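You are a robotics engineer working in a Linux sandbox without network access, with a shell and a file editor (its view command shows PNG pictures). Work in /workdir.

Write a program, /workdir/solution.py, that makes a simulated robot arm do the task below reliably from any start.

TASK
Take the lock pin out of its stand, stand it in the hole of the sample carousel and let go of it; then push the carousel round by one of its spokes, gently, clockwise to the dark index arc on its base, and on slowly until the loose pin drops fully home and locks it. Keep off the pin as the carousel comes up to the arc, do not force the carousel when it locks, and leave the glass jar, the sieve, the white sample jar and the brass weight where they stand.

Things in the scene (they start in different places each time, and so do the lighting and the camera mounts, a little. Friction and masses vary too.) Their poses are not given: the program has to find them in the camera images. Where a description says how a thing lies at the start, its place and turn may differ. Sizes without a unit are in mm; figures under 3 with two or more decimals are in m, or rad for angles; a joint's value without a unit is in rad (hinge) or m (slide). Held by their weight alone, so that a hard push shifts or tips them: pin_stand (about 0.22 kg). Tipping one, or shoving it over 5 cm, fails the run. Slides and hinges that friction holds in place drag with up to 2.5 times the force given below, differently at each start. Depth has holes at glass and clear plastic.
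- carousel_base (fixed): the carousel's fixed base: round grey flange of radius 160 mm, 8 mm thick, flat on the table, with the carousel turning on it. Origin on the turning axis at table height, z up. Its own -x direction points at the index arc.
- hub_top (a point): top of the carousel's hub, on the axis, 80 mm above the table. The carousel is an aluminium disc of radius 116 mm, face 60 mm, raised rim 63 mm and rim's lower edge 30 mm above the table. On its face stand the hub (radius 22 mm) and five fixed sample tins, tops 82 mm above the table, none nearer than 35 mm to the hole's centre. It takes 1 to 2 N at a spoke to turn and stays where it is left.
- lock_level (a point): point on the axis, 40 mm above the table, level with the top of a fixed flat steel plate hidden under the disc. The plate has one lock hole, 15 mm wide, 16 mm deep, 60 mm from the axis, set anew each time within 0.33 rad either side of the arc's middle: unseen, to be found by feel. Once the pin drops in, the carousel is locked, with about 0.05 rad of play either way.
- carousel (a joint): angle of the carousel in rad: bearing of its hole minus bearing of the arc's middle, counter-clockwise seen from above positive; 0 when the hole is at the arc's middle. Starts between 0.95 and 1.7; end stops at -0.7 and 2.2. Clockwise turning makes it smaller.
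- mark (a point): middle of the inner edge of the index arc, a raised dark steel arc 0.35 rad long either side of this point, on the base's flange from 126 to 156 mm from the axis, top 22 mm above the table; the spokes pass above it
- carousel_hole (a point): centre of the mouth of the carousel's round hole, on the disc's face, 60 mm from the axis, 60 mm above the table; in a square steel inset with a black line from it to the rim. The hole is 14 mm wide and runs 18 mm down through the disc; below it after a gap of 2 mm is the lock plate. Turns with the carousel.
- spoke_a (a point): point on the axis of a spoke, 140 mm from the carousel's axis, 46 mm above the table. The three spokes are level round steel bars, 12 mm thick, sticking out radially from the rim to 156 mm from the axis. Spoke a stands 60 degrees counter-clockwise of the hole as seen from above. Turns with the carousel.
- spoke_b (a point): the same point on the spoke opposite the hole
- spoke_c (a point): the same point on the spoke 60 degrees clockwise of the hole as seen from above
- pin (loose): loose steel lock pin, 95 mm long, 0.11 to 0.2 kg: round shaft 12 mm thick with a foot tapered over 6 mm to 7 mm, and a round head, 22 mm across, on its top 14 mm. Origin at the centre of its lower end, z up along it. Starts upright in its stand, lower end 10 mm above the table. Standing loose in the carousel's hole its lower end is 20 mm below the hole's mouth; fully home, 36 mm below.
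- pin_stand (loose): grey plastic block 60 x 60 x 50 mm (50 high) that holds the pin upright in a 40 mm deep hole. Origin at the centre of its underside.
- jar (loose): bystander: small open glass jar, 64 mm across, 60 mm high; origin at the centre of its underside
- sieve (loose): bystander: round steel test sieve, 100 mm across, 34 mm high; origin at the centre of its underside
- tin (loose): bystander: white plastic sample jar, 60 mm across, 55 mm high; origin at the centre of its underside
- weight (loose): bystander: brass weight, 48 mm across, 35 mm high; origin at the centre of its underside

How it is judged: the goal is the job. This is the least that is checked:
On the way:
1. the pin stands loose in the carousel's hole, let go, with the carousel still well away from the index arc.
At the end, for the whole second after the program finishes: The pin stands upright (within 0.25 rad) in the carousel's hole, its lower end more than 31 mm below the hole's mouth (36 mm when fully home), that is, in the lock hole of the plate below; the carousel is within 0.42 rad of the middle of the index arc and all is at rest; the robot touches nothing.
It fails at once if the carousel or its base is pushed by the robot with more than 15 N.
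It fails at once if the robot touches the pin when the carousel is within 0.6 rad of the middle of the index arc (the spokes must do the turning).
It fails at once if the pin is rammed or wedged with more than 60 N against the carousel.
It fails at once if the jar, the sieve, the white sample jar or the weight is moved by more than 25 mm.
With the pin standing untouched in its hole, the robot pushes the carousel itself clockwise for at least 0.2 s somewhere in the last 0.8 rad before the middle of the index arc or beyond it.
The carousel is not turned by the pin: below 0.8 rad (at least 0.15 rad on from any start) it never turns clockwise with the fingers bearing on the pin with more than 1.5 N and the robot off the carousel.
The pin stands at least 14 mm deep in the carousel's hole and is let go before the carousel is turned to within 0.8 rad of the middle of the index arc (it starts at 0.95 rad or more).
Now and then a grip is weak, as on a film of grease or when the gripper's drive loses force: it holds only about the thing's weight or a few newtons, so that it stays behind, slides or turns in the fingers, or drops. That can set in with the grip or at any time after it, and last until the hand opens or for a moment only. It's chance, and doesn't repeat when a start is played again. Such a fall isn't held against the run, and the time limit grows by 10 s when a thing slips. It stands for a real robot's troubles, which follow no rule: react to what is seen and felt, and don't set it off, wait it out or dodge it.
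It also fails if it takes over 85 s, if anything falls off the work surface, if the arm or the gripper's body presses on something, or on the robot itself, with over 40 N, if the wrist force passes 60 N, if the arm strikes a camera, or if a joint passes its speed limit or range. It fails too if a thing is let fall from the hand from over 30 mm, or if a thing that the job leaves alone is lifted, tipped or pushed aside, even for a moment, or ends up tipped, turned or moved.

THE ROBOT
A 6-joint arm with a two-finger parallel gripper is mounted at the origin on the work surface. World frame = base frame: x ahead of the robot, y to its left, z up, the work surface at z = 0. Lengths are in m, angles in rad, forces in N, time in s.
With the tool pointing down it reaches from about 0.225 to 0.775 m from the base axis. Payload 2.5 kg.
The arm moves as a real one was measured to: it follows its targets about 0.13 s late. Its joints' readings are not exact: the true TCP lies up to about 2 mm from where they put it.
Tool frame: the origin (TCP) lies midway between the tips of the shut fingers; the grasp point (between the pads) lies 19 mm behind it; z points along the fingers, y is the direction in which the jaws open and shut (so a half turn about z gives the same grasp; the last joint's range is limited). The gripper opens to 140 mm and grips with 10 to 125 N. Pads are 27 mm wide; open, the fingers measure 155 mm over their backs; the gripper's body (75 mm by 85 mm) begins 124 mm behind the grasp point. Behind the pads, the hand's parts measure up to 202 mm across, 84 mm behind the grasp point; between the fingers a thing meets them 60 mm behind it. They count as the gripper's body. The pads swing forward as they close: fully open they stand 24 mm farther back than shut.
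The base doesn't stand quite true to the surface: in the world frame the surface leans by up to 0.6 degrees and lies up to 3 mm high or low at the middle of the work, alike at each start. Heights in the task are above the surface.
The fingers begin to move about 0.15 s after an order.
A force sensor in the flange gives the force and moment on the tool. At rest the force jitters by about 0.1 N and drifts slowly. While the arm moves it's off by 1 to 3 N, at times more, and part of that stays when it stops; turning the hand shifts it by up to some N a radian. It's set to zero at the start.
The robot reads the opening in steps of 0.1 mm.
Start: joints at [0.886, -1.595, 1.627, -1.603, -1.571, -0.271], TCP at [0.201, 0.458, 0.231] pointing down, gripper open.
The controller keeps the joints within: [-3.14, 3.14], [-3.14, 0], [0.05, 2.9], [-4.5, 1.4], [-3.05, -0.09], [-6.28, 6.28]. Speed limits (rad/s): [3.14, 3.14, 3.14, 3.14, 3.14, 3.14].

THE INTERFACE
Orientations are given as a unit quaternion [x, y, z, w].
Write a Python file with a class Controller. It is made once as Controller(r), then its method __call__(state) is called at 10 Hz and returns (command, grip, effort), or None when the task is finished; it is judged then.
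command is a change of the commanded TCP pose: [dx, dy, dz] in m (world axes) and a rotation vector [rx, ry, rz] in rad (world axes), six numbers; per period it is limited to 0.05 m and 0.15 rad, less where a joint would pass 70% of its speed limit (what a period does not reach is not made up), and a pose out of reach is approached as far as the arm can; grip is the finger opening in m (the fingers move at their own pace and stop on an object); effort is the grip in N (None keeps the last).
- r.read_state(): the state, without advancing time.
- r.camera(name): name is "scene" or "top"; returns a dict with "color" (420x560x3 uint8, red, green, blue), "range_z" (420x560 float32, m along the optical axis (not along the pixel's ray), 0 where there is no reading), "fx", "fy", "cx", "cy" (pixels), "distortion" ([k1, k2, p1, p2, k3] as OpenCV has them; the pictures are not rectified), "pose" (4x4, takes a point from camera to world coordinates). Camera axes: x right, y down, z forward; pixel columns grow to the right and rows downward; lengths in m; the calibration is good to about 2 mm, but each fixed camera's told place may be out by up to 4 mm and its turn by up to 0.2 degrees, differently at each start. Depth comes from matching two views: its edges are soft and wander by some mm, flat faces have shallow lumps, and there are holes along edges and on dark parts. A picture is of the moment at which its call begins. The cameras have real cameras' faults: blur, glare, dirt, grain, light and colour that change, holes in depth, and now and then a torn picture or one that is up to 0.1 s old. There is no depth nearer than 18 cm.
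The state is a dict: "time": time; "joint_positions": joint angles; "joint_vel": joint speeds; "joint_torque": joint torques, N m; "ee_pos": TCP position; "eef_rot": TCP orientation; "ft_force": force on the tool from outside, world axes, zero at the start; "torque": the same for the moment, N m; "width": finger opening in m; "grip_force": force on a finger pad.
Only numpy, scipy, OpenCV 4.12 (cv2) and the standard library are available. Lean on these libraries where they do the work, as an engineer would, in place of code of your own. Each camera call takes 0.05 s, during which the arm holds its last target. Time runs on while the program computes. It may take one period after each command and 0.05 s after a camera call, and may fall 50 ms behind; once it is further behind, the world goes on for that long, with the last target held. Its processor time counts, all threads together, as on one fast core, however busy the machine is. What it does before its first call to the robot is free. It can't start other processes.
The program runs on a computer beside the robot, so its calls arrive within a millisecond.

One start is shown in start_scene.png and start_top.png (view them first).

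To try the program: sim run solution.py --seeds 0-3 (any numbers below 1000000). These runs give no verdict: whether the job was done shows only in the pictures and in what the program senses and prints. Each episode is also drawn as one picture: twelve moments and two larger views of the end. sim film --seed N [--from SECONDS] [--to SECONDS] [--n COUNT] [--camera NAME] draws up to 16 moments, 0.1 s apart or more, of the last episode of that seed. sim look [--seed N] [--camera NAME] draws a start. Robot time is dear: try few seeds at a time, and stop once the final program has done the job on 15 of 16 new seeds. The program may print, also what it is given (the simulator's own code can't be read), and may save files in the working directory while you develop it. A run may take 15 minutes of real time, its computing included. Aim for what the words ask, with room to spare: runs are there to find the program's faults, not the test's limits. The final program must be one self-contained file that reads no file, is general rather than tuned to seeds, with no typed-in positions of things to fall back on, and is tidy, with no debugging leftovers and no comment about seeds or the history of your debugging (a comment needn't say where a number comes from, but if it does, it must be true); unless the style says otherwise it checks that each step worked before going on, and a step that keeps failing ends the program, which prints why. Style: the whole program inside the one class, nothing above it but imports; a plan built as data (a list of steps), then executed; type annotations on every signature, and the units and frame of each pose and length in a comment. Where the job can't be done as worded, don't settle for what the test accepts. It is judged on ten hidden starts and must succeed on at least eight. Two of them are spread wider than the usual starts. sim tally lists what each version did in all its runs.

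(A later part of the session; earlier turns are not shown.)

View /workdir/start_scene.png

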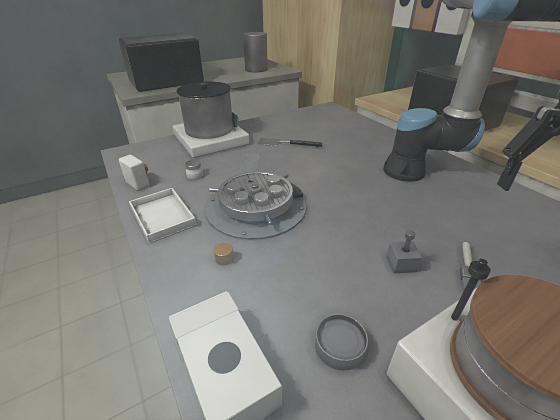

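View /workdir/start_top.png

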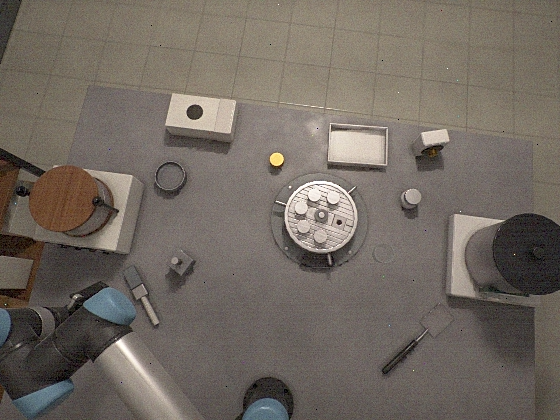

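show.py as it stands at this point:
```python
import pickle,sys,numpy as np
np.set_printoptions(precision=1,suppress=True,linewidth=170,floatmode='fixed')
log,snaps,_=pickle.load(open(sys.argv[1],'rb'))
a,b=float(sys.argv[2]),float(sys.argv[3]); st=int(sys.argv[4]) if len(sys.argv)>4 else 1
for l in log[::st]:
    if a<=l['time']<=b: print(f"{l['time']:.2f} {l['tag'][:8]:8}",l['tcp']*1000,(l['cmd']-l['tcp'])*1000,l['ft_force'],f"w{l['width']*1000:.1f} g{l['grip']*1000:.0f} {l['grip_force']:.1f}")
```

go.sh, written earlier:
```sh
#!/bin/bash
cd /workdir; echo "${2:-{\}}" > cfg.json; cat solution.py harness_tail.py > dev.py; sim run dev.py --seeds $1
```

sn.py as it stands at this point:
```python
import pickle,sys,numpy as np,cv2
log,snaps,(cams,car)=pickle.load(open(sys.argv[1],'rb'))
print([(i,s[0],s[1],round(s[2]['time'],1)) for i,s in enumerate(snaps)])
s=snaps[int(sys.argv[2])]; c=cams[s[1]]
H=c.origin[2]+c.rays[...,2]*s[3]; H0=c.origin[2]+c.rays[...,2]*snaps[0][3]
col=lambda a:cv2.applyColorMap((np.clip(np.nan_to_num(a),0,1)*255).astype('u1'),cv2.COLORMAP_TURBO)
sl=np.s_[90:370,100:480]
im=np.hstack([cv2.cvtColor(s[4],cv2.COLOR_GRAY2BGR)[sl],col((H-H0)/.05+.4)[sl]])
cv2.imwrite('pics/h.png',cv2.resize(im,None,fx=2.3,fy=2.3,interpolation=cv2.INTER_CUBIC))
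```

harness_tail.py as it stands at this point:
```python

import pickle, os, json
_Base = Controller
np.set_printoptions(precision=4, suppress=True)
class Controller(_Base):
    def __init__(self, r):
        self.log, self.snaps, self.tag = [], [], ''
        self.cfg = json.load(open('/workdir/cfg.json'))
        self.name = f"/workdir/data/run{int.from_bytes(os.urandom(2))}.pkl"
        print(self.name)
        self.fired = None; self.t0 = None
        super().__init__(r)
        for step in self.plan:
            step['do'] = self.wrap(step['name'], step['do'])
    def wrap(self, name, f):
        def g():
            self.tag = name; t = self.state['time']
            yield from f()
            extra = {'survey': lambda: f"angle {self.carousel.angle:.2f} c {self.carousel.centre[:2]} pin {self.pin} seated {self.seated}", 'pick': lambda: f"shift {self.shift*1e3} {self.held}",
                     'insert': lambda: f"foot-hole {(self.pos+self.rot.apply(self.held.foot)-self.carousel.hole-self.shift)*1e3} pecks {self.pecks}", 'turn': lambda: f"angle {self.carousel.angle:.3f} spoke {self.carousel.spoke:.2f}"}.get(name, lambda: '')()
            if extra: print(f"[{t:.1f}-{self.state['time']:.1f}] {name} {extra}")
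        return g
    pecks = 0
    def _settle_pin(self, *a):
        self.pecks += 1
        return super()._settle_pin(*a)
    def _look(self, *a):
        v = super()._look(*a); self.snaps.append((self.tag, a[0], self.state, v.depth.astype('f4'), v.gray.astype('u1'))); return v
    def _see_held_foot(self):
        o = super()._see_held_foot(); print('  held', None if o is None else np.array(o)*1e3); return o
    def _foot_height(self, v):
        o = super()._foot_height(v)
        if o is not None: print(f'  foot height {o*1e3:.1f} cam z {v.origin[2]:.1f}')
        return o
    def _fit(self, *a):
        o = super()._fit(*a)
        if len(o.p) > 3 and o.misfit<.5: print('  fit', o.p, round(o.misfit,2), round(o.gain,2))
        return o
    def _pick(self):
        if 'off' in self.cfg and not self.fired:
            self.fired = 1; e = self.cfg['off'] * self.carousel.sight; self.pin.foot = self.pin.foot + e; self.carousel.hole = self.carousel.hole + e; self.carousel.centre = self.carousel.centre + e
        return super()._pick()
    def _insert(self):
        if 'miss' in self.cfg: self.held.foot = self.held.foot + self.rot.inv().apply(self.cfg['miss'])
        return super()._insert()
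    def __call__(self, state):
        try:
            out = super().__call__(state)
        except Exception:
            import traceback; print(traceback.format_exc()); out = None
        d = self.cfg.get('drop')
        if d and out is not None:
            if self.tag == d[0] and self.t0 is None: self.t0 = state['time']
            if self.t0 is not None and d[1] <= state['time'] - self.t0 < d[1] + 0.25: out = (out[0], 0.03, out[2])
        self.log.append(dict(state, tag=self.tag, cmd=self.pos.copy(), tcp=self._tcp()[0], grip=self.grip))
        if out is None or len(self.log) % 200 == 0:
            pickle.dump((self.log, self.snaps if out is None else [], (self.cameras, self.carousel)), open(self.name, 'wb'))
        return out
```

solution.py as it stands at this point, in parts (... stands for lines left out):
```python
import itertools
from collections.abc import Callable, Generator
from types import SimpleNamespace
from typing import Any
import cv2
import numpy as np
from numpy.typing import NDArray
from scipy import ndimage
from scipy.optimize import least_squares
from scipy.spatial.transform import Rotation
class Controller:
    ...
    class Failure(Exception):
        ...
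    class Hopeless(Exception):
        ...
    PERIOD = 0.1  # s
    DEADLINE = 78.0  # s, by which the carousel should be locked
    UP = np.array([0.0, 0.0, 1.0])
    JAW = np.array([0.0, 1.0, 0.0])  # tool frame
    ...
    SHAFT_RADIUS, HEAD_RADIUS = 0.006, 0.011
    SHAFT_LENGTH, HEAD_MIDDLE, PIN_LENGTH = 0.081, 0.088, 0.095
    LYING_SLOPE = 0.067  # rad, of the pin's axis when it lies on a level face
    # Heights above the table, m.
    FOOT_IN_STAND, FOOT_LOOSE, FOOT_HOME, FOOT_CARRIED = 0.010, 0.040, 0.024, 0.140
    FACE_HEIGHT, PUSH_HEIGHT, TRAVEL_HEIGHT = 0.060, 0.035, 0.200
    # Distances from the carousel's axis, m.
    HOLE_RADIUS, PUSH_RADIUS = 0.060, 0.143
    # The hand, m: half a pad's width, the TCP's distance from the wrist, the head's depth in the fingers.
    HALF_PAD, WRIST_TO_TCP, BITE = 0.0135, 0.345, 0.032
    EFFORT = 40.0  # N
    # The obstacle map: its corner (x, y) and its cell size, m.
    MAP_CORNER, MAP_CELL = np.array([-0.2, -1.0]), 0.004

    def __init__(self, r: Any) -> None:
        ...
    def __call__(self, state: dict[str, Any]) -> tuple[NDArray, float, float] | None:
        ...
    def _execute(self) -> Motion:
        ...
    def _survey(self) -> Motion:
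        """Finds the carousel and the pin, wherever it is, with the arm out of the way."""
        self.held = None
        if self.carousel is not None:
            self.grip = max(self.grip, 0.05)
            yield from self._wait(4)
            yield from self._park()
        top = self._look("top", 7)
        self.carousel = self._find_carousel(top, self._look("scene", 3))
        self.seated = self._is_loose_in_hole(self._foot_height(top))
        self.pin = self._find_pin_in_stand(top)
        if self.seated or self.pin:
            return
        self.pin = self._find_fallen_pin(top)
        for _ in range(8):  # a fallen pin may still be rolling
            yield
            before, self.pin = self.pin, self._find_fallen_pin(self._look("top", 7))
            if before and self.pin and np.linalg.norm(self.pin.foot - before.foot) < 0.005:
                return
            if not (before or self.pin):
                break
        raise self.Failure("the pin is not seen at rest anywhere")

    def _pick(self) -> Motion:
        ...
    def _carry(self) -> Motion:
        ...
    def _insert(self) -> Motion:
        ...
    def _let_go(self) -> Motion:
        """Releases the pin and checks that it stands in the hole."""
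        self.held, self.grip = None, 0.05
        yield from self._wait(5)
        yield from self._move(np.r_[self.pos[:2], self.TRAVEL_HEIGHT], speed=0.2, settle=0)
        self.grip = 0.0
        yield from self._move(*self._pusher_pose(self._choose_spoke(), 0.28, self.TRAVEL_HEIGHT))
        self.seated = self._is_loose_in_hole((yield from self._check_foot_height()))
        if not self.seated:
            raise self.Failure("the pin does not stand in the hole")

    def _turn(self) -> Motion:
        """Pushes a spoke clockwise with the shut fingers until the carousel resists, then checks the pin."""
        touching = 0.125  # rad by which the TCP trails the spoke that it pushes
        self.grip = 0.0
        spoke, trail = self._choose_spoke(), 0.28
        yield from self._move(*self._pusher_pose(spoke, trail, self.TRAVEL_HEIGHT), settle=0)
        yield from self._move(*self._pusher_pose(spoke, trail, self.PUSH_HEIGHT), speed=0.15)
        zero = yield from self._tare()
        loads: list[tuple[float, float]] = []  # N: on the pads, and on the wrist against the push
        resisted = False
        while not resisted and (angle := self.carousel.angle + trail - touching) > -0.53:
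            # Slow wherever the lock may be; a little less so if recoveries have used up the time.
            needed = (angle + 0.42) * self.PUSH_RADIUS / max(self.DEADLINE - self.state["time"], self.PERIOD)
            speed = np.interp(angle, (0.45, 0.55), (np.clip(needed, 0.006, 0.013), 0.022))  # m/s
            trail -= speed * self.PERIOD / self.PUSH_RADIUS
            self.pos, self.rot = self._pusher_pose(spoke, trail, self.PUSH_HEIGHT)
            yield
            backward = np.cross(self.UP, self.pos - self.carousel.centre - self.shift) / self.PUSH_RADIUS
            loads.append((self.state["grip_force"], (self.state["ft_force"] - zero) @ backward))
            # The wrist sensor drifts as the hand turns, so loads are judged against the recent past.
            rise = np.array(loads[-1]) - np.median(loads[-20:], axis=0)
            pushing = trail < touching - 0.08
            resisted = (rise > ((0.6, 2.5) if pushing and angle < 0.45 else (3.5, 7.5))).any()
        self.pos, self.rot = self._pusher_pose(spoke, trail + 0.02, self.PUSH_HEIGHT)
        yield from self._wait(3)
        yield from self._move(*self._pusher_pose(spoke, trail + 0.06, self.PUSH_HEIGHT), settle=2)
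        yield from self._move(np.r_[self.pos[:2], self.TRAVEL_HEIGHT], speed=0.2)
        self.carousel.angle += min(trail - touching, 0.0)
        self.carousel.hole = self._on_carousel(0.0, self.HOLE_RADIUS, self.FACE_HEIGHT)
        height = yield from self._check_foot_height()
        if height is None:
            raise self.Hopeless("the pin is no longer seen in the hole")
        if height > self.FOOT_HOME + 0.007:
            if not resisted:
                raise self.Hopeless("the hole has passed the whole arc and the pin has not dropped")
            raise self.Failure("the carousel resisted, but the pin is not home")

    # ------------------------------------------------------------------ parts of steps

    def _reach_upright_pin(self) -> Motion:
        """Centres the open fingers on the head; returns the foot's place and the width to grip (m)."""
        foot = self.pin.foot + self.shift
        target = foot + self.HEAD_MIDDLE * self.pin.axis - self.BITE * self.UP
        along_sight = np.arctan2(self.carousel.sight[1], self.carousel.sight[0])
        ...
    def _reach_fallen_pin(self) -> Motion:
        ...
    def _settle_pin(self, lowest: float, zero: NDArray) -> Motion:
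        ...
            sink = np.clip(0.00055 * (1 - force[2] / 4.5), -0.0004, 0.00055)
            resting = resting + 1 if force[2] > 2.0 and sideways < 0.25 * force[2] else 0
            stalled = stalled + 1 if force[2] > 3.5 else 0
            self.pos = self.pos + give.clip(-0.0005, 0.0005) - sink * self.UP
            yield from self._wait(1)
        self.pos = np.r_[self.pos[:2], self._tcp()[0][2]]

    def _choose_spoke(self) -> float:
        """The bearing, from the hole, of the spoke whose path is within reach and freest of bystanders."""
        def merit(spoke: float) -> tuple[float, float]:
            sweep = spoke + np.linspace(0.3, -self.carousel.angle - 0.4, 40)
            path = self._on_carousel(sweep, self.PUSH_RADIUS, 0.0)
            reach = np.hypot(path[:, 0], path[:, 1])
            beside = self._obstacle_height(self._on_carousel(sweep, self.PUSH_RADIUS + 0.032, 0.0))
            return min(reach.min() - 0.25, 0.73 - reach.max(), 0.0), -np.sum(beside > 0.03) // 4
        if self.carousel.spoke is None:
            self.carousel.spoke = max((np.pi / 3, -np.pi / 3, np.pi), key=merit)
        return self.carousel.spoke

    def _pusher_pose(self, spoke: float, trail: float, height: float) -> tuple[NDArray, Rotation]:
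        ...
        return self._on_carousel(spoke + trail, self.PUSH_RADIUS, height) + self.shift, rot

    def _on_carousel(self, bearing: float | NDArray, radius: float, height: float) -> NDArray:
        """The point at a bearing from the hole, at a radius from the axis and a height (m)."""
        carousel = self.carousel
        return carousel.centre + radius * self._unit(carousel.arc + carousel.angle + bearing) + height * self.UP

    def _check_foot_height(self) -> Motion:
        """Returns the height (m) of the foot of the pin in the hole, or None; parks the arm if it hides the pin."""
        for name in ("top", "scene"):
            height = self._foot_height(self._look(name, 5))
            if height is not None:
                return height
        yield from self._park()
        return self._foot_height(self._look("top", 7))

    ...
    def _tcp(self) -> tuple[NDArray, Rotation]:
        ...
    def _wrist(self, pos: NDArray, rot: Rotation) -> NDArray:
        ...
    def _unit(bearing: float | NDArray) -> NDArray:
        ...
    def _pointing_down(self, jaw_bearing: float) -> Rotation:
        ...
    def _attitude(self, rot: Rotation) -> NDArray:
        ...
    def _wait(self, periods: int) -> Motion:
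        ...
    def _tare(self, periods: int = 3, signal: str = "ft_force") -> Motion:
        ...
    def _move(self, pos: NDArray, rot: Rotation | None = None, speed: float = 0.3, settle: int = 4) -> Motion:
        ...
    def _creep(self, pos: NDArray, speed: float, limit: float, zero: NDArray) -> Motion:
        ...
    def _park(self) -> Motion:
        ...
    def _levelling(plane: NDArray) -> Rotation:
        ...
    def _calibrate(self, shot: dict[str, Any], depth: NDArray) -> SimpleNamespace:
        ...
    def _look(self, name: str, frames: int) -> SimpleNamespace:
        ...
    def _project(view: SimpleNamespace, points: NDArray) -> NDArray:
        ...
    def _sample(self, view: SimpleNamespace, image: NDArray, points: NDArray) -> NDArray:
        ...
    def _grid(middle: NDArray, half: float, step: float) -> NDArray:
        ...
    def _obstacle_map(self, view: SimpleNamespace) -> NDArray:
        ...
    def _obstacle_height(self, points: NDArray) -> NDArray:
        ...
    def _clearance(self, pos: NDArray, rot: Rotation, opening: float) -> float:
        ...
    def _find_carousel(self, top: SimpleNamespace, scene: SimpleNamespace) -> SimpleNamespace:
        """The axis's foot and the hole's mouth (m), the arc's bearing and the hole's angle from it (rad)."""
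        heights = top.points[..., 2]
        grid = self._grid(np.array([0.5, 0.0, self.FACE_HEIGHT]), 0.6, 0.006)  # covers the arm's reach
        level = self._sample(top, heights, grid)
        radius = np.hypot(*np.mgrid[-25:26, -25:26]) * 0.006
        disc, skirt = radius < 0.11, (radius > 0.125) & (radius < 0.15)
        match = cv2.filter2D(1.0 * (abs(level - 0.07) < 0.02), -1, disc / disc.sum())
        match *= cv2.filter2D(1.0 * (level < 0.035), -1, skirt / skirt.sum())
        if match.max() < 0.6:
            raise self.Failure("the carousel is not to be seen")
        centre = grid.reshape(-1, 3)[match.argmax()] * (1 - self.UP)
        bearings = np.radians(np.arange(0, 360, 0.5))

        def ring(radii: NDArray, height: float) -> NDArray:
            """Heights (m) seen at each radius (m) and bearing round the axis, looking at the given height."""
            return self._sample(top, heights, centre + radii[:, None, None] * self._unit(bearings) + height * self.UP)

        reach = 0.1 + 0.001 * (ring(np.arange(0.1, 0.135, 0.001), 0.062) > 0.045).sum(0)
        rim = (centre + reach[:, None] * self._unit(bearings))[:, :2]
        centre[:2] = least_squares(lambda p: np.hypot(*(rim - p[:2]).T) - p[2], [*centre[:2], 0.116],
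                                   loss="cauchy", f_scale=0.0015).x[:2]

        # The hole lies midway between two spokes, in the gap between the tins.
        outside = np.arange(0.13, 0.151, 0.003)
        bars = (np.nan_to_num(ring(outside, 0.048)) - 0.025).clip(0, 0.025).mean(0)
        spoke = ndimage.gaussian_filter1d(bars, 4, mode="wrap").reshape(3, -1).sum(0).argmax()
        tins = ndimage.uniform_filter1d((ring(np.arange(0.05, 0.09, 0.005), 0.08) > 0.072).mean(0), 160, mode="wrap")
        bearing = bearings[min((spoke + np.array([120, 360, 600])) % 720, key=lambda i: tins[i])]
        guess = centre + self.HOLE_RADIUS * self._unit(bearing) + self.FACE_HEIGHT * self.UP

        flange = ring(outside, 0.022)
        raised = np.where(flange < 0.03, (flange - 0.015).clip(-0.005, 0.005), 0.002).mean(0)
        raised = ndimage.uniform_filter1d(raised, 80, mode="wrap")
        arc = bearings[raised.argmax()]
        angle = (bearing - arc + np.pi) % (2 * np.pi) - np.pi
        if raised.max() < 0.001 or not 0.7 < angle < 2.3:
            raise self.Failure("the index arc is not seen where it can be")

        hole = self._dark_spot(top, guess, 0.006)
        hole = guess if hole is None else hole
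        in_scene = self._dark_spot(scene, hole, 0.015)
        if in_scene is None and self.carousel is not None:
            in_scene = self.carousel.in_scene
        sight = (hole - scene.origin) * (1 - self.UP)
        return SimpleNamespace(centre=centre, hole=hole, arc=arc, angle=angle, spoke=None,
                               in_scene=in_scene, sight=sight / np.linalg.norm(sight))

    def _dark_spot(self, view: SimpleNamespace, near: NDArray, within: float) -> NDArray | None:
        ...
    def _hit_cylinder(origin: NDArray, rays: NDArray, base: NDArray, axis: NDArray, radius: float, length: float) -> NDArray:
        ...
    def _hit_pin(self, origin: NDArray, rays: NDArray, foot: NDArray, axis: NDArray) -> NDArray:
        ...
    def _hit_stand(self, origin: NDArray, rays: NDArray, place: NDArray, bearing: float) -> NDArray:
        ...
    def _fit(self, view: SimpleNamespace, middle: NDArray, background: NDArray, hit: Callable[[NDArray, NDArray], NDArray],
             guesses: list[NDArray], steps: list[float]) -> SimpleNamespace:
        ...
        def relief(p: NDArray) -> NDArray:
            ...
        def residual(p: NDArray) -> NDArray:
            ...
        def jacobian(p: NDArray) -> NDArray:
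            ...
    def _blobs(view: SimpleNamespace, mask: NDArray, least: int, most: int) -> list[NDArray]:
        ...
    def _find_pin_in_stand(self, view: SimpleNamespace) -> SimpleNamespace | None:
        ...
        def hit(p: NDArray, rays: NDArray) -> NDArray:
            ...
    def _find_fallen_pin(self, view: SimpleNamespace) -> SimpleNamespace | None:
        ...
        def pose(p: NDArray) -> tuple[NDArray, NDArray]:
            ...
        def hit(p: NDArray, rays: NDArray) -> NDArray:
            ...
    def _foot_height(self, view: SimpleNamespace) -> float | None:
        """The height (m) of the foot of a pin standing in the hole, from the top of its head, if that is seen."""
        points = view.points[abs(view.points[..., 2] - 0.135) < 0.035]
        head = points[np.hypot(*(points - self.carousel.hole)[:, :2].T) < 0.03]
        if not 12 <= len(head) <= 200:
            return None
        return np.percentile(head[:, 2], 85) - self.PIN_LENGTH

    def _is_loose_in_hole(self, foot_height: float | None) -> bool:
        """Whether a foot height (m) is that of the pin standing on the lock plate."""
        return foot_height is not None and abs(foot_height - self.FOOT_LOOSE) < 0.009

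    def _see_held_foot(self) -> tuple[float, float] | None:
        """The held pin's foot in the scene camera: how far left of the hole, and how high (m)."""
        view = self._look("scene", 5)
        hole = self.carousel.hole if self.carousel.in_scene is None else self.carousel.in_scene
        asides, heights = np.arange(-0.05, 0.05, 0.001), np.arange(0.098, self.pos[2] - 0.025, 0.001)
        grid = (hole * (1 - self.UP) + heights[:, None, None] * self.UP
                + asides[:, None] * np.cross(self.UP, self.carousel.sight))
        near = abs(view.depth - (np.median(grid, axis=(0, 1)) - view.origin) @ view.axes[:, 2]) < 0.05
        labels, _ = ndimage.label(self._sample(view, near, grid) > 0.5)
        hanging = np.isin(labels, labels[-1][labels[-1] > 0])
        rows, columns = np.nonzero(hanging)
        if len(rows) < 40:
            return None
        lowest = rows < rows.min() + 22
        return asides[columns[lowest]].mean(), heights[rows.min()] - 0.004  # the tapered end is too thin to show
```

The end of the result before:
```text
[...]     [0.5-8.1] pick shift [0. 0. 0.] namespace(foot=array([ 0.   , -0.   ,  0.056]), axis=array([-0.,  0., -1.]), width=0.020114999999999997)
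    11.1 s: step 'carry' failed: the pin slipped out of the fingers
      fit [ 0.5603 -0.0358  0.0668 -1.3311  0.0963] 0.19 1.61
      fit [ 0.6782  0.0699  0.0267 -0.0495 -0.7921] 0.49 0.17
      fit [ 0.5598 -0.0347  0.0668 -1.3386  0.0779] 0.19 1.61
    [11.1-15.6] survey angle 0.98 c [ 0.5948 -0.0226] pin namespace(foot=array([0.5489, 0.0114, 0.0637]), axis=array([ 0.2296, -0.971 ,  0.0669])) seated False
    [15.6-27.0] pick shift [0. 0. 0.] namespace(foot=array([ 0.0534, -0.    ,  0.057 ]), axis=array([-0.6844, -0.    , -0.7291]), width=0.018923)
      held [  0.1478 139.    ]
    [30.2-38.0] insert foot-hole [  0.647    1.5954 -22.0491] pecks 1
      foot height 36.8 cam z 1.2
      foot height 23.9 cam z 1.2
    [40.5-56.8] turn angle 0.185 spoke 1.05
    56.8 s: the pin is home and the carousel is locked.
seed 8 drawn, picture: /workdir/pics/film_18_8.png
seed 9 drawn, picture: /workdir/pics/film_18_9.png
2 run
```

```bash
cd /workdir; python3 show.py data/run64081.pkl 37 73 4
```

View /workdir/pics/film_16_7.png

```text
37.39 turn     [702.7  61.1  43.0] [ 0.1 -0.0 -8.0] [-2.7  1.9 -0.2] w0.0 g0 0.0
37.79 turn     [702.7  61.1  35.0] [ 0.0  0.0 -0.0] [-2.1  0.6 -0.5] w0.0 g0 0.0
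38.19 turn     [702.7  61.1  35.0] [-1.1 -1.9  0.0] [-2.1  0.9 -0.1] w0.0 g0 0.0
38.59 turn     [699.4  55.8  35.0] [-2.7 -3.9  0.0] [-2.0  0.9 -0.1] w0.0 g0 0.0
38.99 turn     [694.3  48.6  35.0] [-2.9 -3.8 -0.0] [-2.3  1.1  0.2] w0.0 g0 0.0
39.39 turn     [689.0  42.0  35.1] [-3.3 -3.8 -0.1] [ 0.0  3.0 -0.4] w-0.0 g0 1.4
39.79 turn     [683.1  35.6  35.0] [-3.5 -3.7 -0.0] [-0.1  2.6 -0.7] w-0.0 g0 1.5
40.19 turn     [676.7  29.6  35.0] [-3.7 -3.6 -0.0] [-0.3  4.9 -0.3] w-0.0 g0 1.5
40.59 turn     [670.0  23.9  35.0] [-3.8 -3.5  0.0] [-0.3  4.4 -1.5] w-0.0 g0 1.4
40.99 turn     [663.0  18.6  35.0] [-4.0 -3.3  0.0] [ 0.4  4.1 -1.2] w-0.0 g0 1.4
41.39 turn     [655.7  13.7  35.0] [-4.2 -3.0 -0.0] [ 0.4  4.1 -0.6] w-0.0 g0 1.4
41.79 turn     [648.1   9.3  35.0] [-4.4 -2.7 -0.0] [ 1.5  4.0 -1.0] w-0.0 g0 1.4
42.19 turn     [640.3   5.3  35.0] [-4.5 -2.4 -0.0] [ 1.3  3.3 -0.2] w-0.0 g0 1.4
42.59 turn     [632.2   1.8  35.0] [-4.6 -2.1 -0.0] [ 2.0  3.4 -2.0] w-0.0 g0 1.4
42.99 turn     [623.9  -1.1  35.0] [-4.8 -1.8 -0.0] [ 1.3  3.5 -1.0] w-0.0 g0 1.4
43.39 turn     [615.5  -3.6  35.0] [-4.9 -1.5 -0.0] [ 1.3  2.9 -1.7] w-0.0 g0 1.4
43.79 turn     [606.9  -5.5  35.1] [-5.0 -1.2 -0.1] [ 2.7  3.8 -0.3] w-0.0 g0 1.4
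44.19 turn     [598.3  -6.9  35.1] [-5.0 -0.9 -0.1] [ 2.8  3.1 -1.2] w-0.0 g0 1.4
44.59 turn     [589.5  -7.8  35.1] [-5.1 -0.5 -0.1] [ 2.7  2.8 -0.9] w-0.0 g0 1.4
44.99 turn     [580.8  -8.1  35.1] [-5.1 -0.2 -0.1] [ 2.7  2.3 -1.8] w-0.0 g0 1.4
45.39 turn     [572.0  -7.9  35.1] [-5.1  0.1 -0.1] [ 2.6  1.9 -0.1] w-0.0 g0 1.4
45.79 turn     [563.3  -7.1  35.1] [-4.7  0.4 -0.1] [ 2.9  1.9 -1.0] w-0.0 g0 1.4
46.19 turn     [556.1  -6.1  35.2] [-3.1  0.3 -0.2] [ 3.1  2.1 -0.5] w-0.0 g0 1.4
46.59 turn     [551.6  -5.2  35.2] [-2.1  0.2 -0.2] [ 3.6  1.1 -1.5] w-0.0 g0 1.4
46.99 turn     [548.8  -4.6  35.2] [-1.7  0.1 -0.2] [ 2.6  1.2 -0.9] w-0.0 g0 1.4
47.39 turn     [546.4  -4.1  35.2] [-1.7  0.2 -0.2] [ 3.3  1.4 -0.1] w-0.0 g0 1.4
47.79 turn     [544.1  -3.5  35.2] [-1.7  0.2 -0.2] [ 3.5  1.5 -1.0] w-0.0 g0 1.4
48.19 turn     [541.8  -2.9  35.2] [-1.7  0.2 -0.2] [ 3.0  1.9 -0.9] w-0.0 g0 1.4
48.59 turn     [539.5  -2.2  35.2] [-1.7  0.3 -0.2] [ 3.5  1.1 -0.7] w-0.0 g0 1.4
48.99 turn     [537.2  -1.5  35.2] [-1.7  0.3 -0.2] [ 3.7  0.9 -0.6] w-0.0 g0 1.4
49.39 turn     [534.9  -0.8  35.2] [-1.7  0.3 -0.2] [ 4.0  0.9 -0.9] w-0.0 g0 1.4
49.79 turn     [532.6  -0.0  35.2] [-1.6  0.4 -0.2] [ 4.4  0.4 -0.6] w-0.0 g0 1.4
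50.19 turn     [530.4   0.8  35.2] [-1.6  0.4 -0.2] [ 3.4 -0.3 -0.5] w-0.0 g0 1.3
50.59 turn     [528.1   1.6  35.2] [-1.6  0.4 -0.2] [ 3.2  0.7 -0.4] w-0.0 g0 1.3
50.99 turn     [525.9   2.5  35.2] [-1.6  0.5 -0.2] [ 2.9  0.1 -0.8] w-0.0 g0 1.3
51.39 turn     [523.7   3.5  35.2] [-1.6  0.5 -0.2] [ 3.5  0.4 -0.7] w-0.0 g0 1.3
51.79 turn     [521.5   4.4  35.2] [-1.6  0.5 -0.2] [ 3.7  0.5 -0.3] w-0.0 g0 1.3
52.19 turn     [519.3   5.4  35.2] [-1.6  0.5 -0.2] [ 3.5 -0.2 -1.0] w-0.0 g0 1.3
52.59 turn     [517.2   6.5  35.2] [-1.6  0.6 -0.2] [ 3.3 -0.1 -0.7] w-0.0 g0 1.3
52.99 turn     [515.0   7.5  35.2] [-1.6  0.6 -0.2] [ 3.6 -0.2 -0.9] w-0.0 g0 1.3
53.39 turn     [512.9   8.6  35.2] [-1.6  0.6 -0.2] [ 3.2  0.3 -0.5] w-0.0 g0 1.3
53.79 turn     [510.8   9.8  35.2] [-1.6  0.6 -0.2] [ 2.8 -0.2 -0.6] w-0.0 g0 1.3
54.19 turn     [508.7  11.0  35.2] [-1.5  0.7 -0.2] [ 3.4  0.0 -0.6] w-0.0 g0 1.3
54.59 turn     [506.7  12.2  35.2] [-1.5  0.7 -0.2] [ 3.2 -0.8 -0.3] w-0.0 g0 1.3
54.99 turn     [504.6  13.4  35.2] [-1.5  0.7 -0.2] [ 3.4 -0.9 -1.3] w-0.0 g0 1.3
55.39 turn     [502.6  14.7  35.2] [-1.5  0.7 -0.2] [ 3.6 -0.2 -0.4] w-0.0 g0 1.3
55.79 turn     [500.6  16.0  35.2] [-1.5  0.8 -0.2] [ 4.0 -1.1 -1.3] w-0.0 g0 1.3
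56.19 turn     [498.6  17.4  35.2] [-1.5  0.8 -0.2] [ 3.5 -0.8 -0.9] w-0.0 g0 1.4
56.59 turn     [496.7  18.7  35.2] [-1.5  0.9 -0.2] [ 3.9 -1.0 -0.9] w-0.0 g0 1.5
56.99 turn     [494.8  20.2  35.2] [-1.5  0.9 -0.2] [ 4.7 -1.1 -1.5] w-0.0 g0 1.5
57.39 turn     [492.9  21.6  35.2] [-1.5  0.9 -0.2] [ 4.7 -0.8 -1.2] w-0.0 g0 1.5
57.79 turn     [491.0  23.1  35.2] [-1.5  0.9 -0.2] [ 3.9 -1.0 -1.1] w-0.0 g0 1.5
58.19 turn     [489.1  24.6  35.2] [-1.5  1.0 -0.2] [ 3.7 -1.1 -1.3] w-0.0 g0 1.5
58.59 turn     [487.3  26.1  35.2] [-1.4  1.0 -0.2] [ 4.0 -1.9 -1.3] w-0.0 g0 1.5
58.99 turn     [485.5  27.7  35.2] [-1.4  1.0 -0.2] [ 4.2 -1.0 -1.1] w-0.0 g0 1.5
59.39 turn     [483.7  29.3  35.2] [-1.4  1.0 -0.2] [ 3.6 -1.9 -1.4] w-0.0 g0 1.5
59.79 turn     [481.9  30.9  35.2] [-1.4  1.1 -0.2] [ 4.5 -1.8 -1.3] w-0.0 g0 1.5
60.19 turn     [480.2  32.6  35.2] [-1.4  1.1 -0.2] [ 4.1 -2.2 -1.0] w-0.0 g0 1.5
60.59 turn     [478.5  34.3  35.2] [-1.4  1.1 -0.2] [ 4.0 -2.3 -1.8] w-0.0 g0 1.5
60.99 turn     [476.8  36.0  35.2] [-1.3  1.1 -0.2] [ 4.2 -2.2 -1.0] w-0.0 g0 1.5
61.39 turn     [475.2  37.8  35.2] [-1.3  1.2 -0.2] [ 4.0 -2.1 -1.0] w-0.0 g0 1.5
61.79 turn     [473.6  39.5  35.2] [-1.3  1.2 -0.2] [ 3.7 -2.7 -2.3] w-0.0 g0 1.5
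62.19 turn     [472.0  41.3  35.2] [-1.3  1.2 -0.2] [ 4.3 -2.6 -1.0] w-0.0 g0 1.5
62.59 turn     [470.5  43.1  35.2] [-1.3  1.2 -0.2] [ 3.7 -2.4 -1.7] w-0.0 g0 1.5
62.99 turn     [468.9  45.0  35.2] [-1.2  1.2 -0.2] [ 4.1 -2.9 -0.6] w-0.0 g0 1.5
63.39 turn     [467.4  46.9  35.2] [-1.2  1.3 -0.2] [ 3.7 -2.8 -0.9] w-0.0 g0 1.5
63.79 turn     [466.0  48.8  35.2] [-1.2  1.3 -0.2] [ 4.3 -2.3 -0.7] w-0.0 g0 1.5
64.19 turn     [464.6  50.7  35.2] [-1.2  1.3 -0.2] [ 3.9 -2.7 -1.5] w-0.0 g0 1.5
64.59 turn     [463.2  52.6  35.2] [-1.1  1.3 -0.2] [ 2.9 -3.0 -1.0] w-0.0 g0 1.5
64.99 turn     [461.8  54.6  35.2] [-1.1  1.4 -0.2] [ 3.8 -3.6 -0.7] w-0.0 g0 1.5
65.39 turn     [460.5  56.6  35.2] [-1.1  1.4 -0.2] [ 3.3 -3.5 -0.7] w-0.0 g0 1.5
65.79 turn     [459.2  58.6  35.2] [-1.1  1.4 -0.2] [ 3.0 -3.1 -1.4] w-0.0 g0 1.5
66.19 turn     [457.9  60.7  35.2] [-1.0  1.4 -0.2] [ 2.6 -4.1 -1.1] w-0.0 g0 1.5
66.59 turn     [456.7  62.7  35.2] [-1.0  1.4 -0.2] [ 2.6 -3.8 -0.5] w-0.0 g0 1.5
66.99 turn     [455.5  64.8  35.2] [-1.0  1.5 -0.2] [ 2.7 -3.3 -1.0] w-0.0 g0 1.5
67.39 turn     [454.3  66.9  35.2] [-0.9  1.5 -0.2] [ 2.2 -4.2 -0.2] w-0.0 g0 1.5
67.79 turn     [453.2  69.0  35.2] [-0.9  1.5 -0.2] [ 2.5 -4.4 -0.1] w-0.0 g0 1.5
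68.19 turn     [452.1  71.2  35.1] [-0.9  1.5 -0.1] [ 2.6 -4.2 -0.9] w-0.0 g0 1.5
68.59 turn     [451.0  73.3  35.1] [-0.8  1.5 -0.1] [ 2.1 -4.1 -0.1] w-0.0 g0 1.5
68.99 turn     [450.0  75.5  35.1] [-0.8  1.5 -0.1] [ 1.7 -4.4 -0.1] w-0.0 g0 1.5
69.39 turn     [449.1  77.7  35.1] [-0.8  1.6 -0.1] [ 2.2 -5.0  0.6] w-0.0 g0 1.5
69.79 turn     [448.1  79.9  35.1] [-0.7  1.6 -0.1] [ 2.1 -4.4  0.2] w-0.0 g0 1.6
70.19 turn     [447.2  82.1  35.1] [ 0.6 -1.6 -0.1] [ 1.7 -4.6  0.1] w-0.0 g0 1.6
70.59 turn     [447.9  80.1  35.0] [ 2.1 -4.8 -0.0] [ 0.2 -1.0 -0.5] w-0.0 g0 0.0
70.99 turn     [449.9  75.3  35.4] [ 0.1 -0.0 10.1] [-0.1 -0.4 -0.1] w-0.0 g0 0.0
71.39 turn     [450.1  75.2  70.4] [-0.1  0.0 37.6] [ 0.7  0.1 -0.8] w-0.0 g0 0.0
71.79 turn     [450.4  75.2 142.3] [-0.3  0.1 35.4] [ 0.4 -1.3  0.8] w-0.0 g0 0.0
72.19 turn     [450.3  75.2 194.9] [-0.2  0.0  5.1] [ 0.1 -2.1  0.4] w-0.0 g0 0.0
72.59 turn     [450.0  75.2 200.0] [ 0.0 -0.0  0.0] [-0.2 -1.6 -0.3] w-0.0 g0 0.0
```

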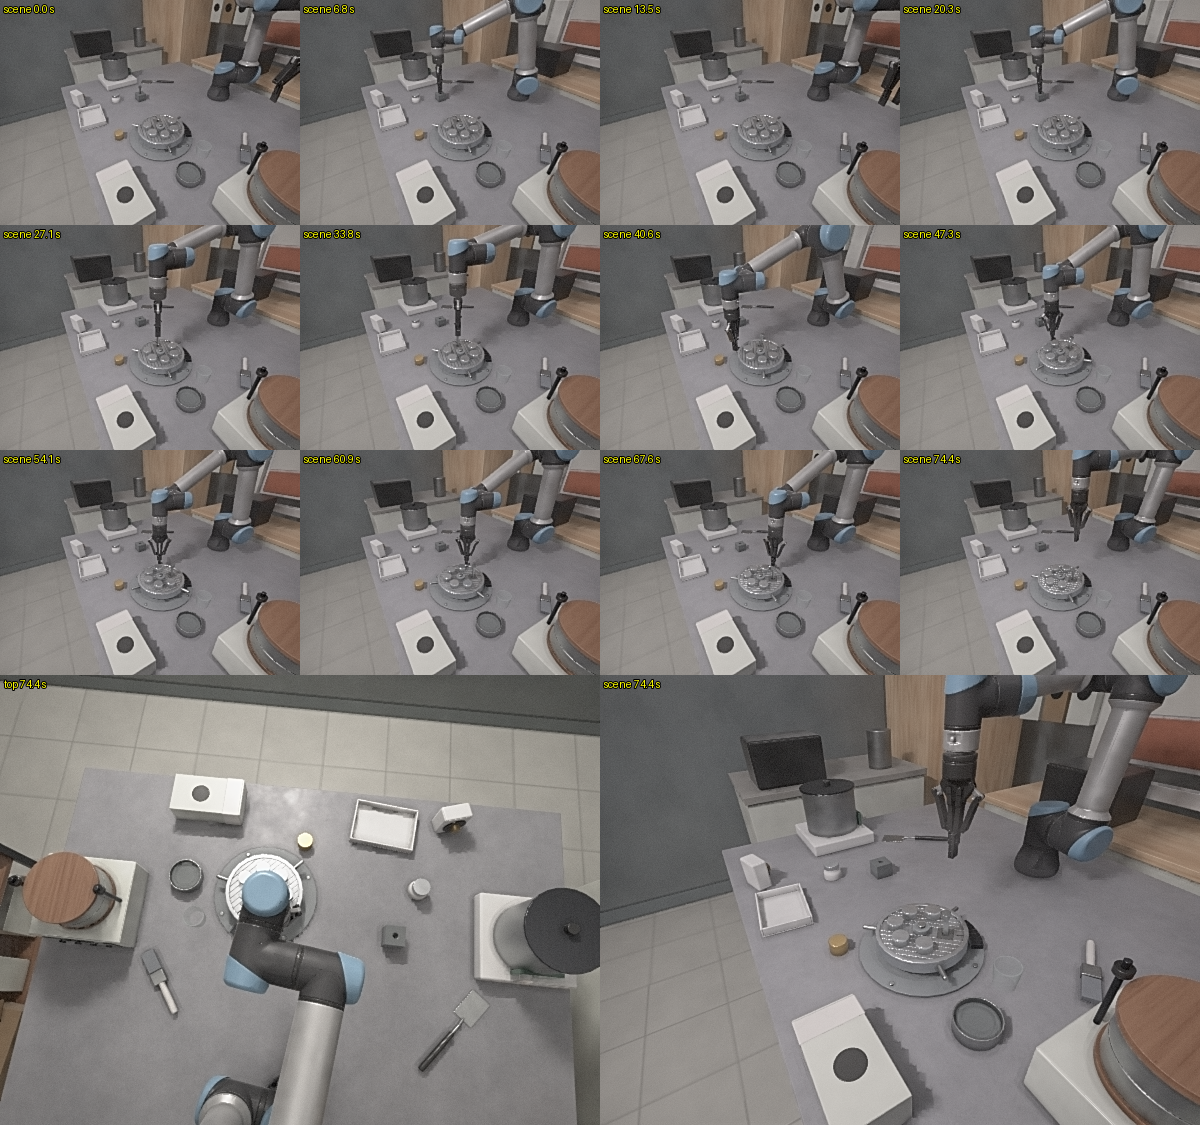

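```bash
cd /workdir; cat > pl.py <<'E'
import pickle,sys,numpy as np,cv2
rows=[]
for f in sys.argv[1:]:
    log,_,(cams,car)=pickle.load(open(f'data/run{f}.pkl','rb'))
    L=[l for l in log if l['tag']=='turn' and l['tcp'][2]<.037]
    a=np.array([(np.arctan2(*(l['tcp']-car.centre)[1::-1])-car.arc-car.spoke-.125+np.pi)%(2*np.pi)-np.pi for l in L]); g=np.array([l['grip_force'] for l in L])
    im=np.full((200,1500,3),255,'u1')
    for v in np.arange(0,3.1,.5): cv2.line(im,(0,int(195-v*62)),(1500,int(195-v*62)),(220,220,220))
    for v in np.arange(-.5,.9,.1): cv2.putText(im,f'{v:.1f}',(int((.9-v)*1000),195),0,.4,(0,0,0))
    cv2.polylines(im,[np.c_[(.9-a)*1000,195-g*62].astype('i4')],False,(200,0,0)); cv2.putText(im,f,(5,15),0,.5,(0,0,200)); rows.append(im)
cv2.imwrite('pics/h.png',np.vstack(rows))
E
python3 pl.py 64081 0 21914 64628 30535 20090 23987
```

View /workdir/pics/h.png

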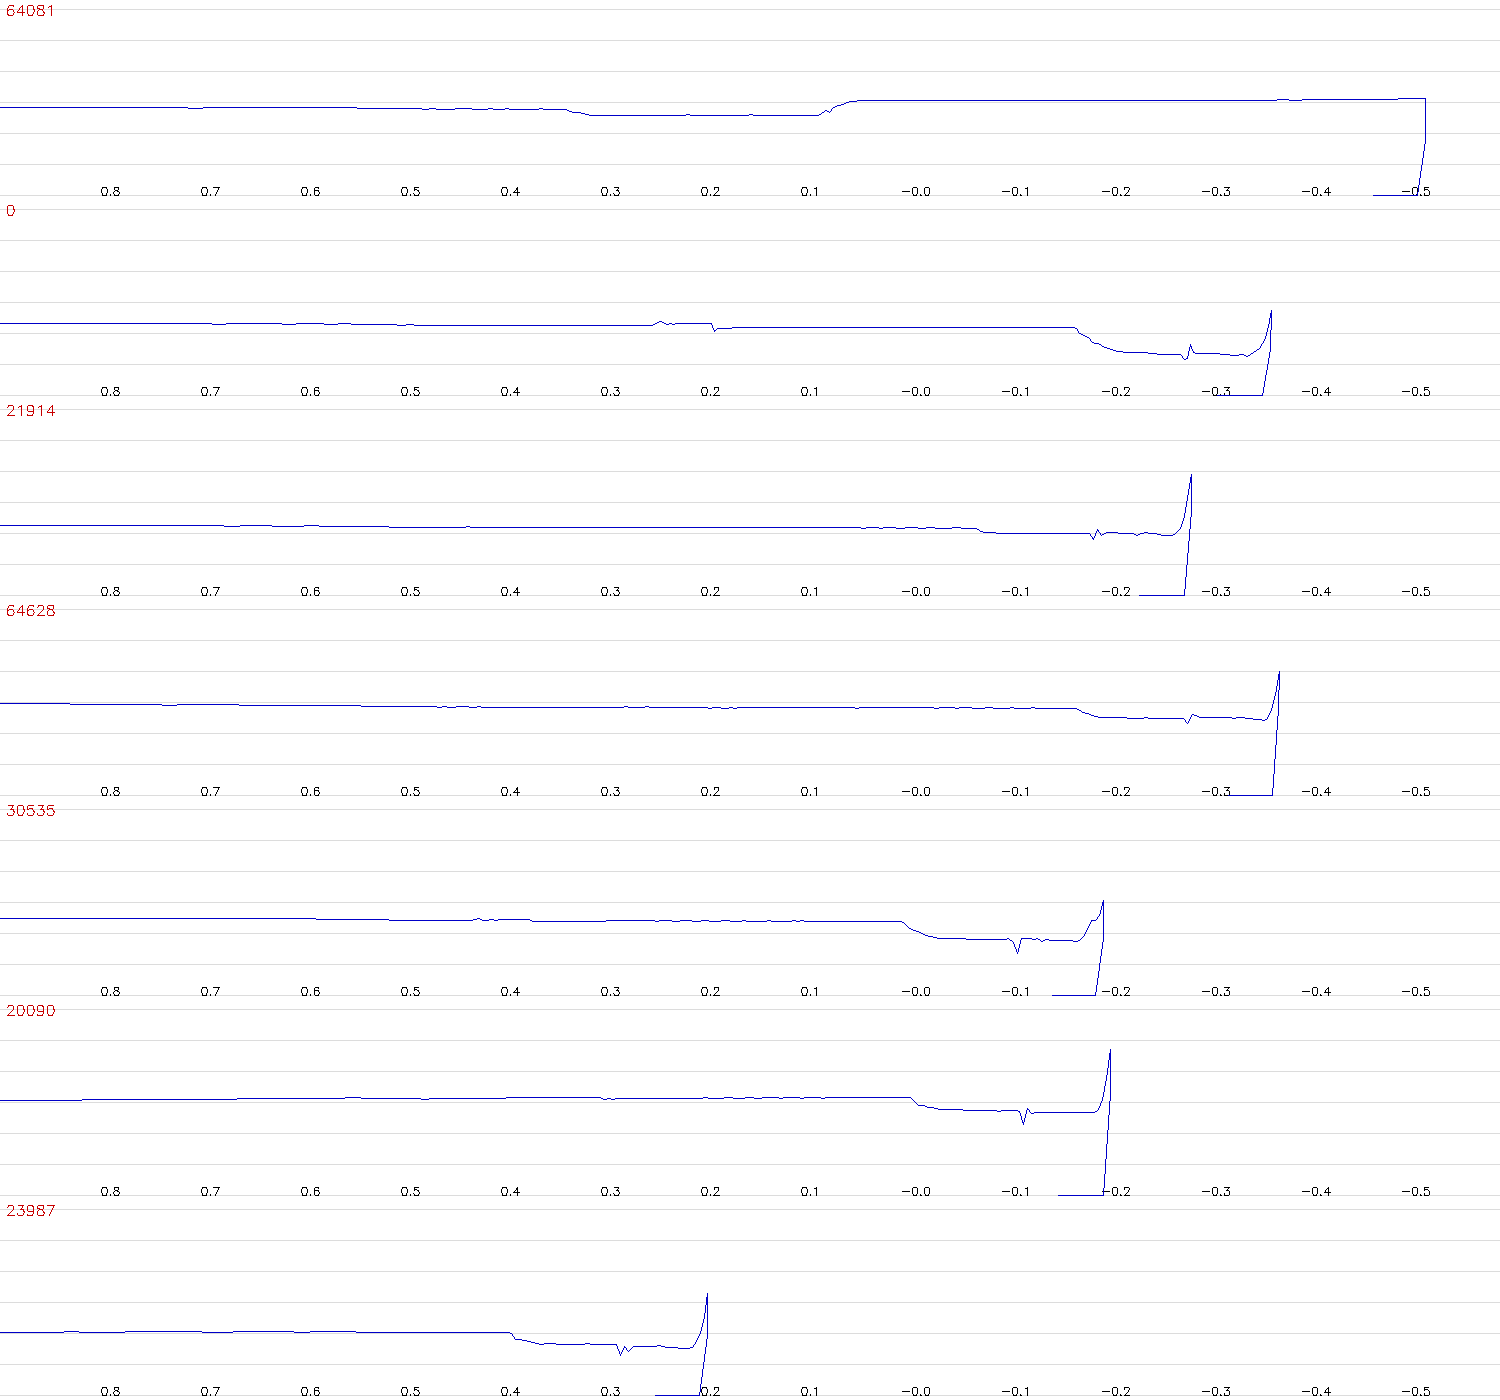

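```bash
cd /workdir; python3 - <<'E'
s=open('solution.py').read()
def rep(a,b):
    global s
    assert s.count(a)==1,(s.count(a),a)
    s=s.replace(a,b)
a=s.index("    def _turn(self)"); b=s.index("    # ------------------------------------------------------------------ parts of steps")
s=s[:a]+'''    def _turn(self) -> Motion:
        """Pushes a spoke clockwise with the shut fingers until the pin is home, then lifts off and checks it."""
        self.grip = 0.0
        start = self.carousel.angle + self.STAND_OFF
        yield from self._move(*self._pusher_pose(start, self.TRAVEL_HEIGHT), settle=0)
        yield from self._move(*self._pusher_pose(start), speed=0.15)
        angle, outcome = start, "over the lock"
        while outcome == "over the lock":
            angle, outcome = yield from self._push(angle)
            if outcome == "over the lock":
                angle, outcome = yield from self._tap(angle)
        yield from self._move(*self._pusher_pose(angle + 0.06), settle=2)
        yield from self._move(np.r_[self.pos[:2], self.TRAVEL_HEIGHT], speed=0.2)
        height = yield from self._check_foot_height()
        if height is None:
            raise self.Hopeless("the pin is no longer seen in the hole")
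        if not self._is_home(height):
            if outcome == "past the arc":
                raise self.Hopeless("the hole has passed the whole arc and the pin has not dropped")
            raise self.Failure("the carousel stopped, but the pin is not home")

'''+s[b:]
a=s.index("    def _choose_spoke(self)"); b=s.index("    def _check_foot_height")
s=s[:a]+'''    def _push(self, angle: float) -> Motion:
        """Pushes on from a carousel angle (rad); returns the angle reached and the reason for stopping.

        The load falls when the foot's edge leaves the plate, and rises when the dropped pin locks.
        """
        zero = yield from self._tare()
        loads: list[tuple[float, float]] = []  # N: on the pads, and on the wrist against the push
        in_contact_from, lock = self.carousel.angle - 0.08, -np.inf  # carousel angles
        while angle > self.LAST_ANGLE:
            # Slow wherever the lock may be; a little less so if recoveries have used up the time.
            needed = (angle + 0.35) * self.PUSH_RADIUS / max(self.DEADLINE - self.state["time"], self.PERIOD)
            speed = np.interp(angle, (0.55, 0.65), (np.clip(needed, 0.006, 0.012), 0.022))  # m/s
            angle -= speed * self.PERIOD / self.PUSH_RADIUS
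            self.carousel.angle = min(self.carousel.angle, angle)
            self.pos, self.rot = self._pusher_pose(angle)
            yield
            backward = np.cross(self.UP, self.pos - self.carousel.centre - self.shift) / self.PUSH_RADIUS
            loads.append((self.state["grip_force"], (self.state["ft_force"] - zero) @ backward))
            # The wrist sensor drifts as the hand turns, so loads are judged against the recent past.
            rises = np.array(loads[-3:]) - np.median(loads[-20:], axis=0)
            feeling = angle < min(in_contact_from, 0.52)
            if (rises[-1] > ((0.6, 2.5) if feeling else (3.5, 7.5))).any():
                return angle, "resisted"
            if feeling and lock == -np.inf and (rises[:, 0] < -0.045).all():
                lock = angle - 0.11
            if angle < lock:
                return angle, "over the lock"
        return angle, "past the arc"

    def _tap(self, angle: float) -> Motion:
        """Taps the spoke lightly while friction holds the leaning pin up; returns like _push."""
        for _ in range(8):
            self.pos, self.rot = self._pusher_pose(angle + 0.005 / self.PUSH_RADIUS)
            yield from self._wait(2)
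            if self._is_home(self._see_foot_height(3)):
                return angle, "home"
            angle -= 0.0015 / self.PUSH_RADIUS
            self.carousel.angle = angle
            self.pos, self.rot = self._pusher_pose(angle)
            yield from self._wait(4)
            if self.state["grip_force"] > 3.5:
                return angle, "resisted"
        return angle, "over the lock"

    def _choose_spoke(self) -> float:
        """The bearing, from the hole, of the spoke whose path is within reach and freest of bystanders."""
        def merit(spoke: float) -> tuple[float, int]:
            sweep = spoke + np.linspace(self.carousel.angle + 0.3, -0.4, 40)
            reach = np.linalg.norm(self._on_base(sweep, self.PUSH_RADIUS, 0.0), axis=1)
            beside = self._obstacle_height(self._on_base(sweep, self.PUSH_RADIUS + 0.032, 0.0))
            return min(reach.min() - 0.25, 0.73 - reach.max(), 0.0), -(np.sum(beside > 0.03) // 3)
        return max((np.pi / 3, -np.pi / 3, np.pi), key=merit)

    def _pusher_pose(self, angle: float, height: float = PUSH_HEIGHT) -> tuple[NDArray, Rotation]:
        """The TCP pose, at a height (m), in which the shut fingers touch the spoke at a carousel angle (rad)."""
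        bearing = self.carousel.spoke + 0.125  # the fingers' and the spoke's thickness
        halfway = 0.6  # the carousel angle at which the wrist is nearest its parked turn
        rot = self._pointing_down(self.carousel.arc + halfway + bearing + np.pi / 2)
        pos = self._on_base(angle + bearing, self.PUSH_RADIUS, height) + self.shift
        return pos, Rotation.from_rotvec((angle - halfway) * self.UP) * rot

    def _on_base(self, bearing: float | NDArray, radius: float, height: float) -> NDArray:
        """The point at a bearing (rad) from the arc's middle, at a radius from the axis and a height (m)."""
        return self.carousel.centre + radius * self._unit(self.carousel.arc + bearing) + height * self.UP

    def _see_foot_height(self, frames: int) -> float | None:
        """The height (m) of the foot of the pin in the hole, from the first camera that sees its head."""
        heights = (self._foot_height(self._look(name, frames)) for name in ("top", "scene"))
        return next((height for height in heights if height is not None), None)

'''+s[b:]
rep("""        for name in ("top", "scene"):
            height = self._foot_height(self._look(name, 5))
            if height is not None:
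                return height
        yield from self._park()
        return self._foot_height(self._look("top", 7))
""","""        height = self._see_foot_height(5)
        if height is None:
            yield from self._park()
            height = self._see_foot_height(5)
        return height
""")
rep("self._pusher_pose(self._choose_spoke(), 0.28, self.TRAVEL_HEIGHT)","self._pusher_pose(self.carousel.angle + self.STAND_OFF, self.TRAVEL_HEIGHT)")
rep("""        self.seated = self._is_loose_in_hole(self._foot_height(top))
""","""        self.carousel.spoke = self._choose_spoke()
        self.seated = self._is_loose_in_hole(self._foot_height(top))
""")
rep("angle=angle, spoke=None,","angle=angle,")
rep("""        head = points[np.hypot(*(points - self.carousel.hole)[:, :2].T) < 0.03]
""","""        hole = self._on_base(self.carousel.angle, self.HOLE_RADIUS, 0.0)
        head = points[np.hypot(*(points - hole)[:, :2].T) < 0.03]
""")
rep("""    def _see_held_foot(""",'''    def _is_home(self, foot_height: float | None) -> bool:
        """Whether a foot height (m) is that of the pin dropped into the lock hole."""
        return foot_height is not None and foot_height < self.FOOT_HOME + 0.005

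    def _see_held_foot(''')
rep("""    # The hand, m:""","""    # Carousel angles, rad: how far behind the spoke the fingers come down, and where pushing ends.
    STAND_OFF, LAST_ANGLE = 0.155, -0.53
    # The hand, m:""")
open('solution.py','w').write(s)
h=open('harness_tail.py').read()
h=h.replace("    def _insert(self):","""    def _push(self, a):
        o = yield from super()._push(a); print('  push', round(self.state['time'],1), round(o[0],3), o[1]); return o
    def _tap(self, a):
        o = yield from super()._tap(a); print('  tap', round(self.state['time'],1), round(o[0],3), o[1]); return o
    def _insert(self):""")
open('harness_tail.py','w').write(h)
E
./go.sh 7-7 '{"drop":["carry",0.7]}'
```

```text
seed 7: ran (59.26 s, 0.16 s of it while the program computed)
  peaks (forces smoothed over 0.04 s; joint_speed as a share of its limit): {'wrist_N': 5.76, 'joint_speed': 0.63}
  printed:
    /workdir/data/run32904.pkl
    [0.5-0.5] survey angle 1.54 c [0.5804 0.1346] pin namespace(foot=array([ 0.4906, -0.2616,  0.01  ]), axis=array([0., 0., 1.])) seated False
    [0.5-8.8] pick shift [0. 0. 0.] namespace(foot=array([-0.   , -0.   ,  0.056]), axis=array([ 0.,  0., -1.]), width=0.020114999999999997)
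    10.1 s: step 'carry' failed: the pin slipped out of the fingers
    [10.1-13.7] survey angle 1.55 c [0.5796 0.1346] pin namespace(foot=array([ 0.4908, -0.2616,  0.01  ]), axis=array([0., 0., 1.])) seated False
    [13.7-22.1] pick shift [0. 0. 0.] namespace(foot=array([-0.   , -0.   ,  0.056]), axis=array([ 0.,  0., -1.]), width=0.020114999999999997)
      held [  2.3632 138.    ]
    [25.1-32.9] insert foot-hole [  0.3196   0.4798 -19.854 ] pecks 1
      foot height 37.2 cam z 1.2
      push 54.5 0.201 over the lock
      foot height 32.3 cam z 1.2
      foot height 23.4 cam z 1.2
      tap 55.5 0.19 home
      foot height 21.7 cam z 1.2
    [35.5-57.7] turn angle 0.190 spoke 1.05
    57.7 s: the pin is home and the carousel is locked.
seed 7 drawn, picture: /workdir/pics/film_19_7.png
1 run
```

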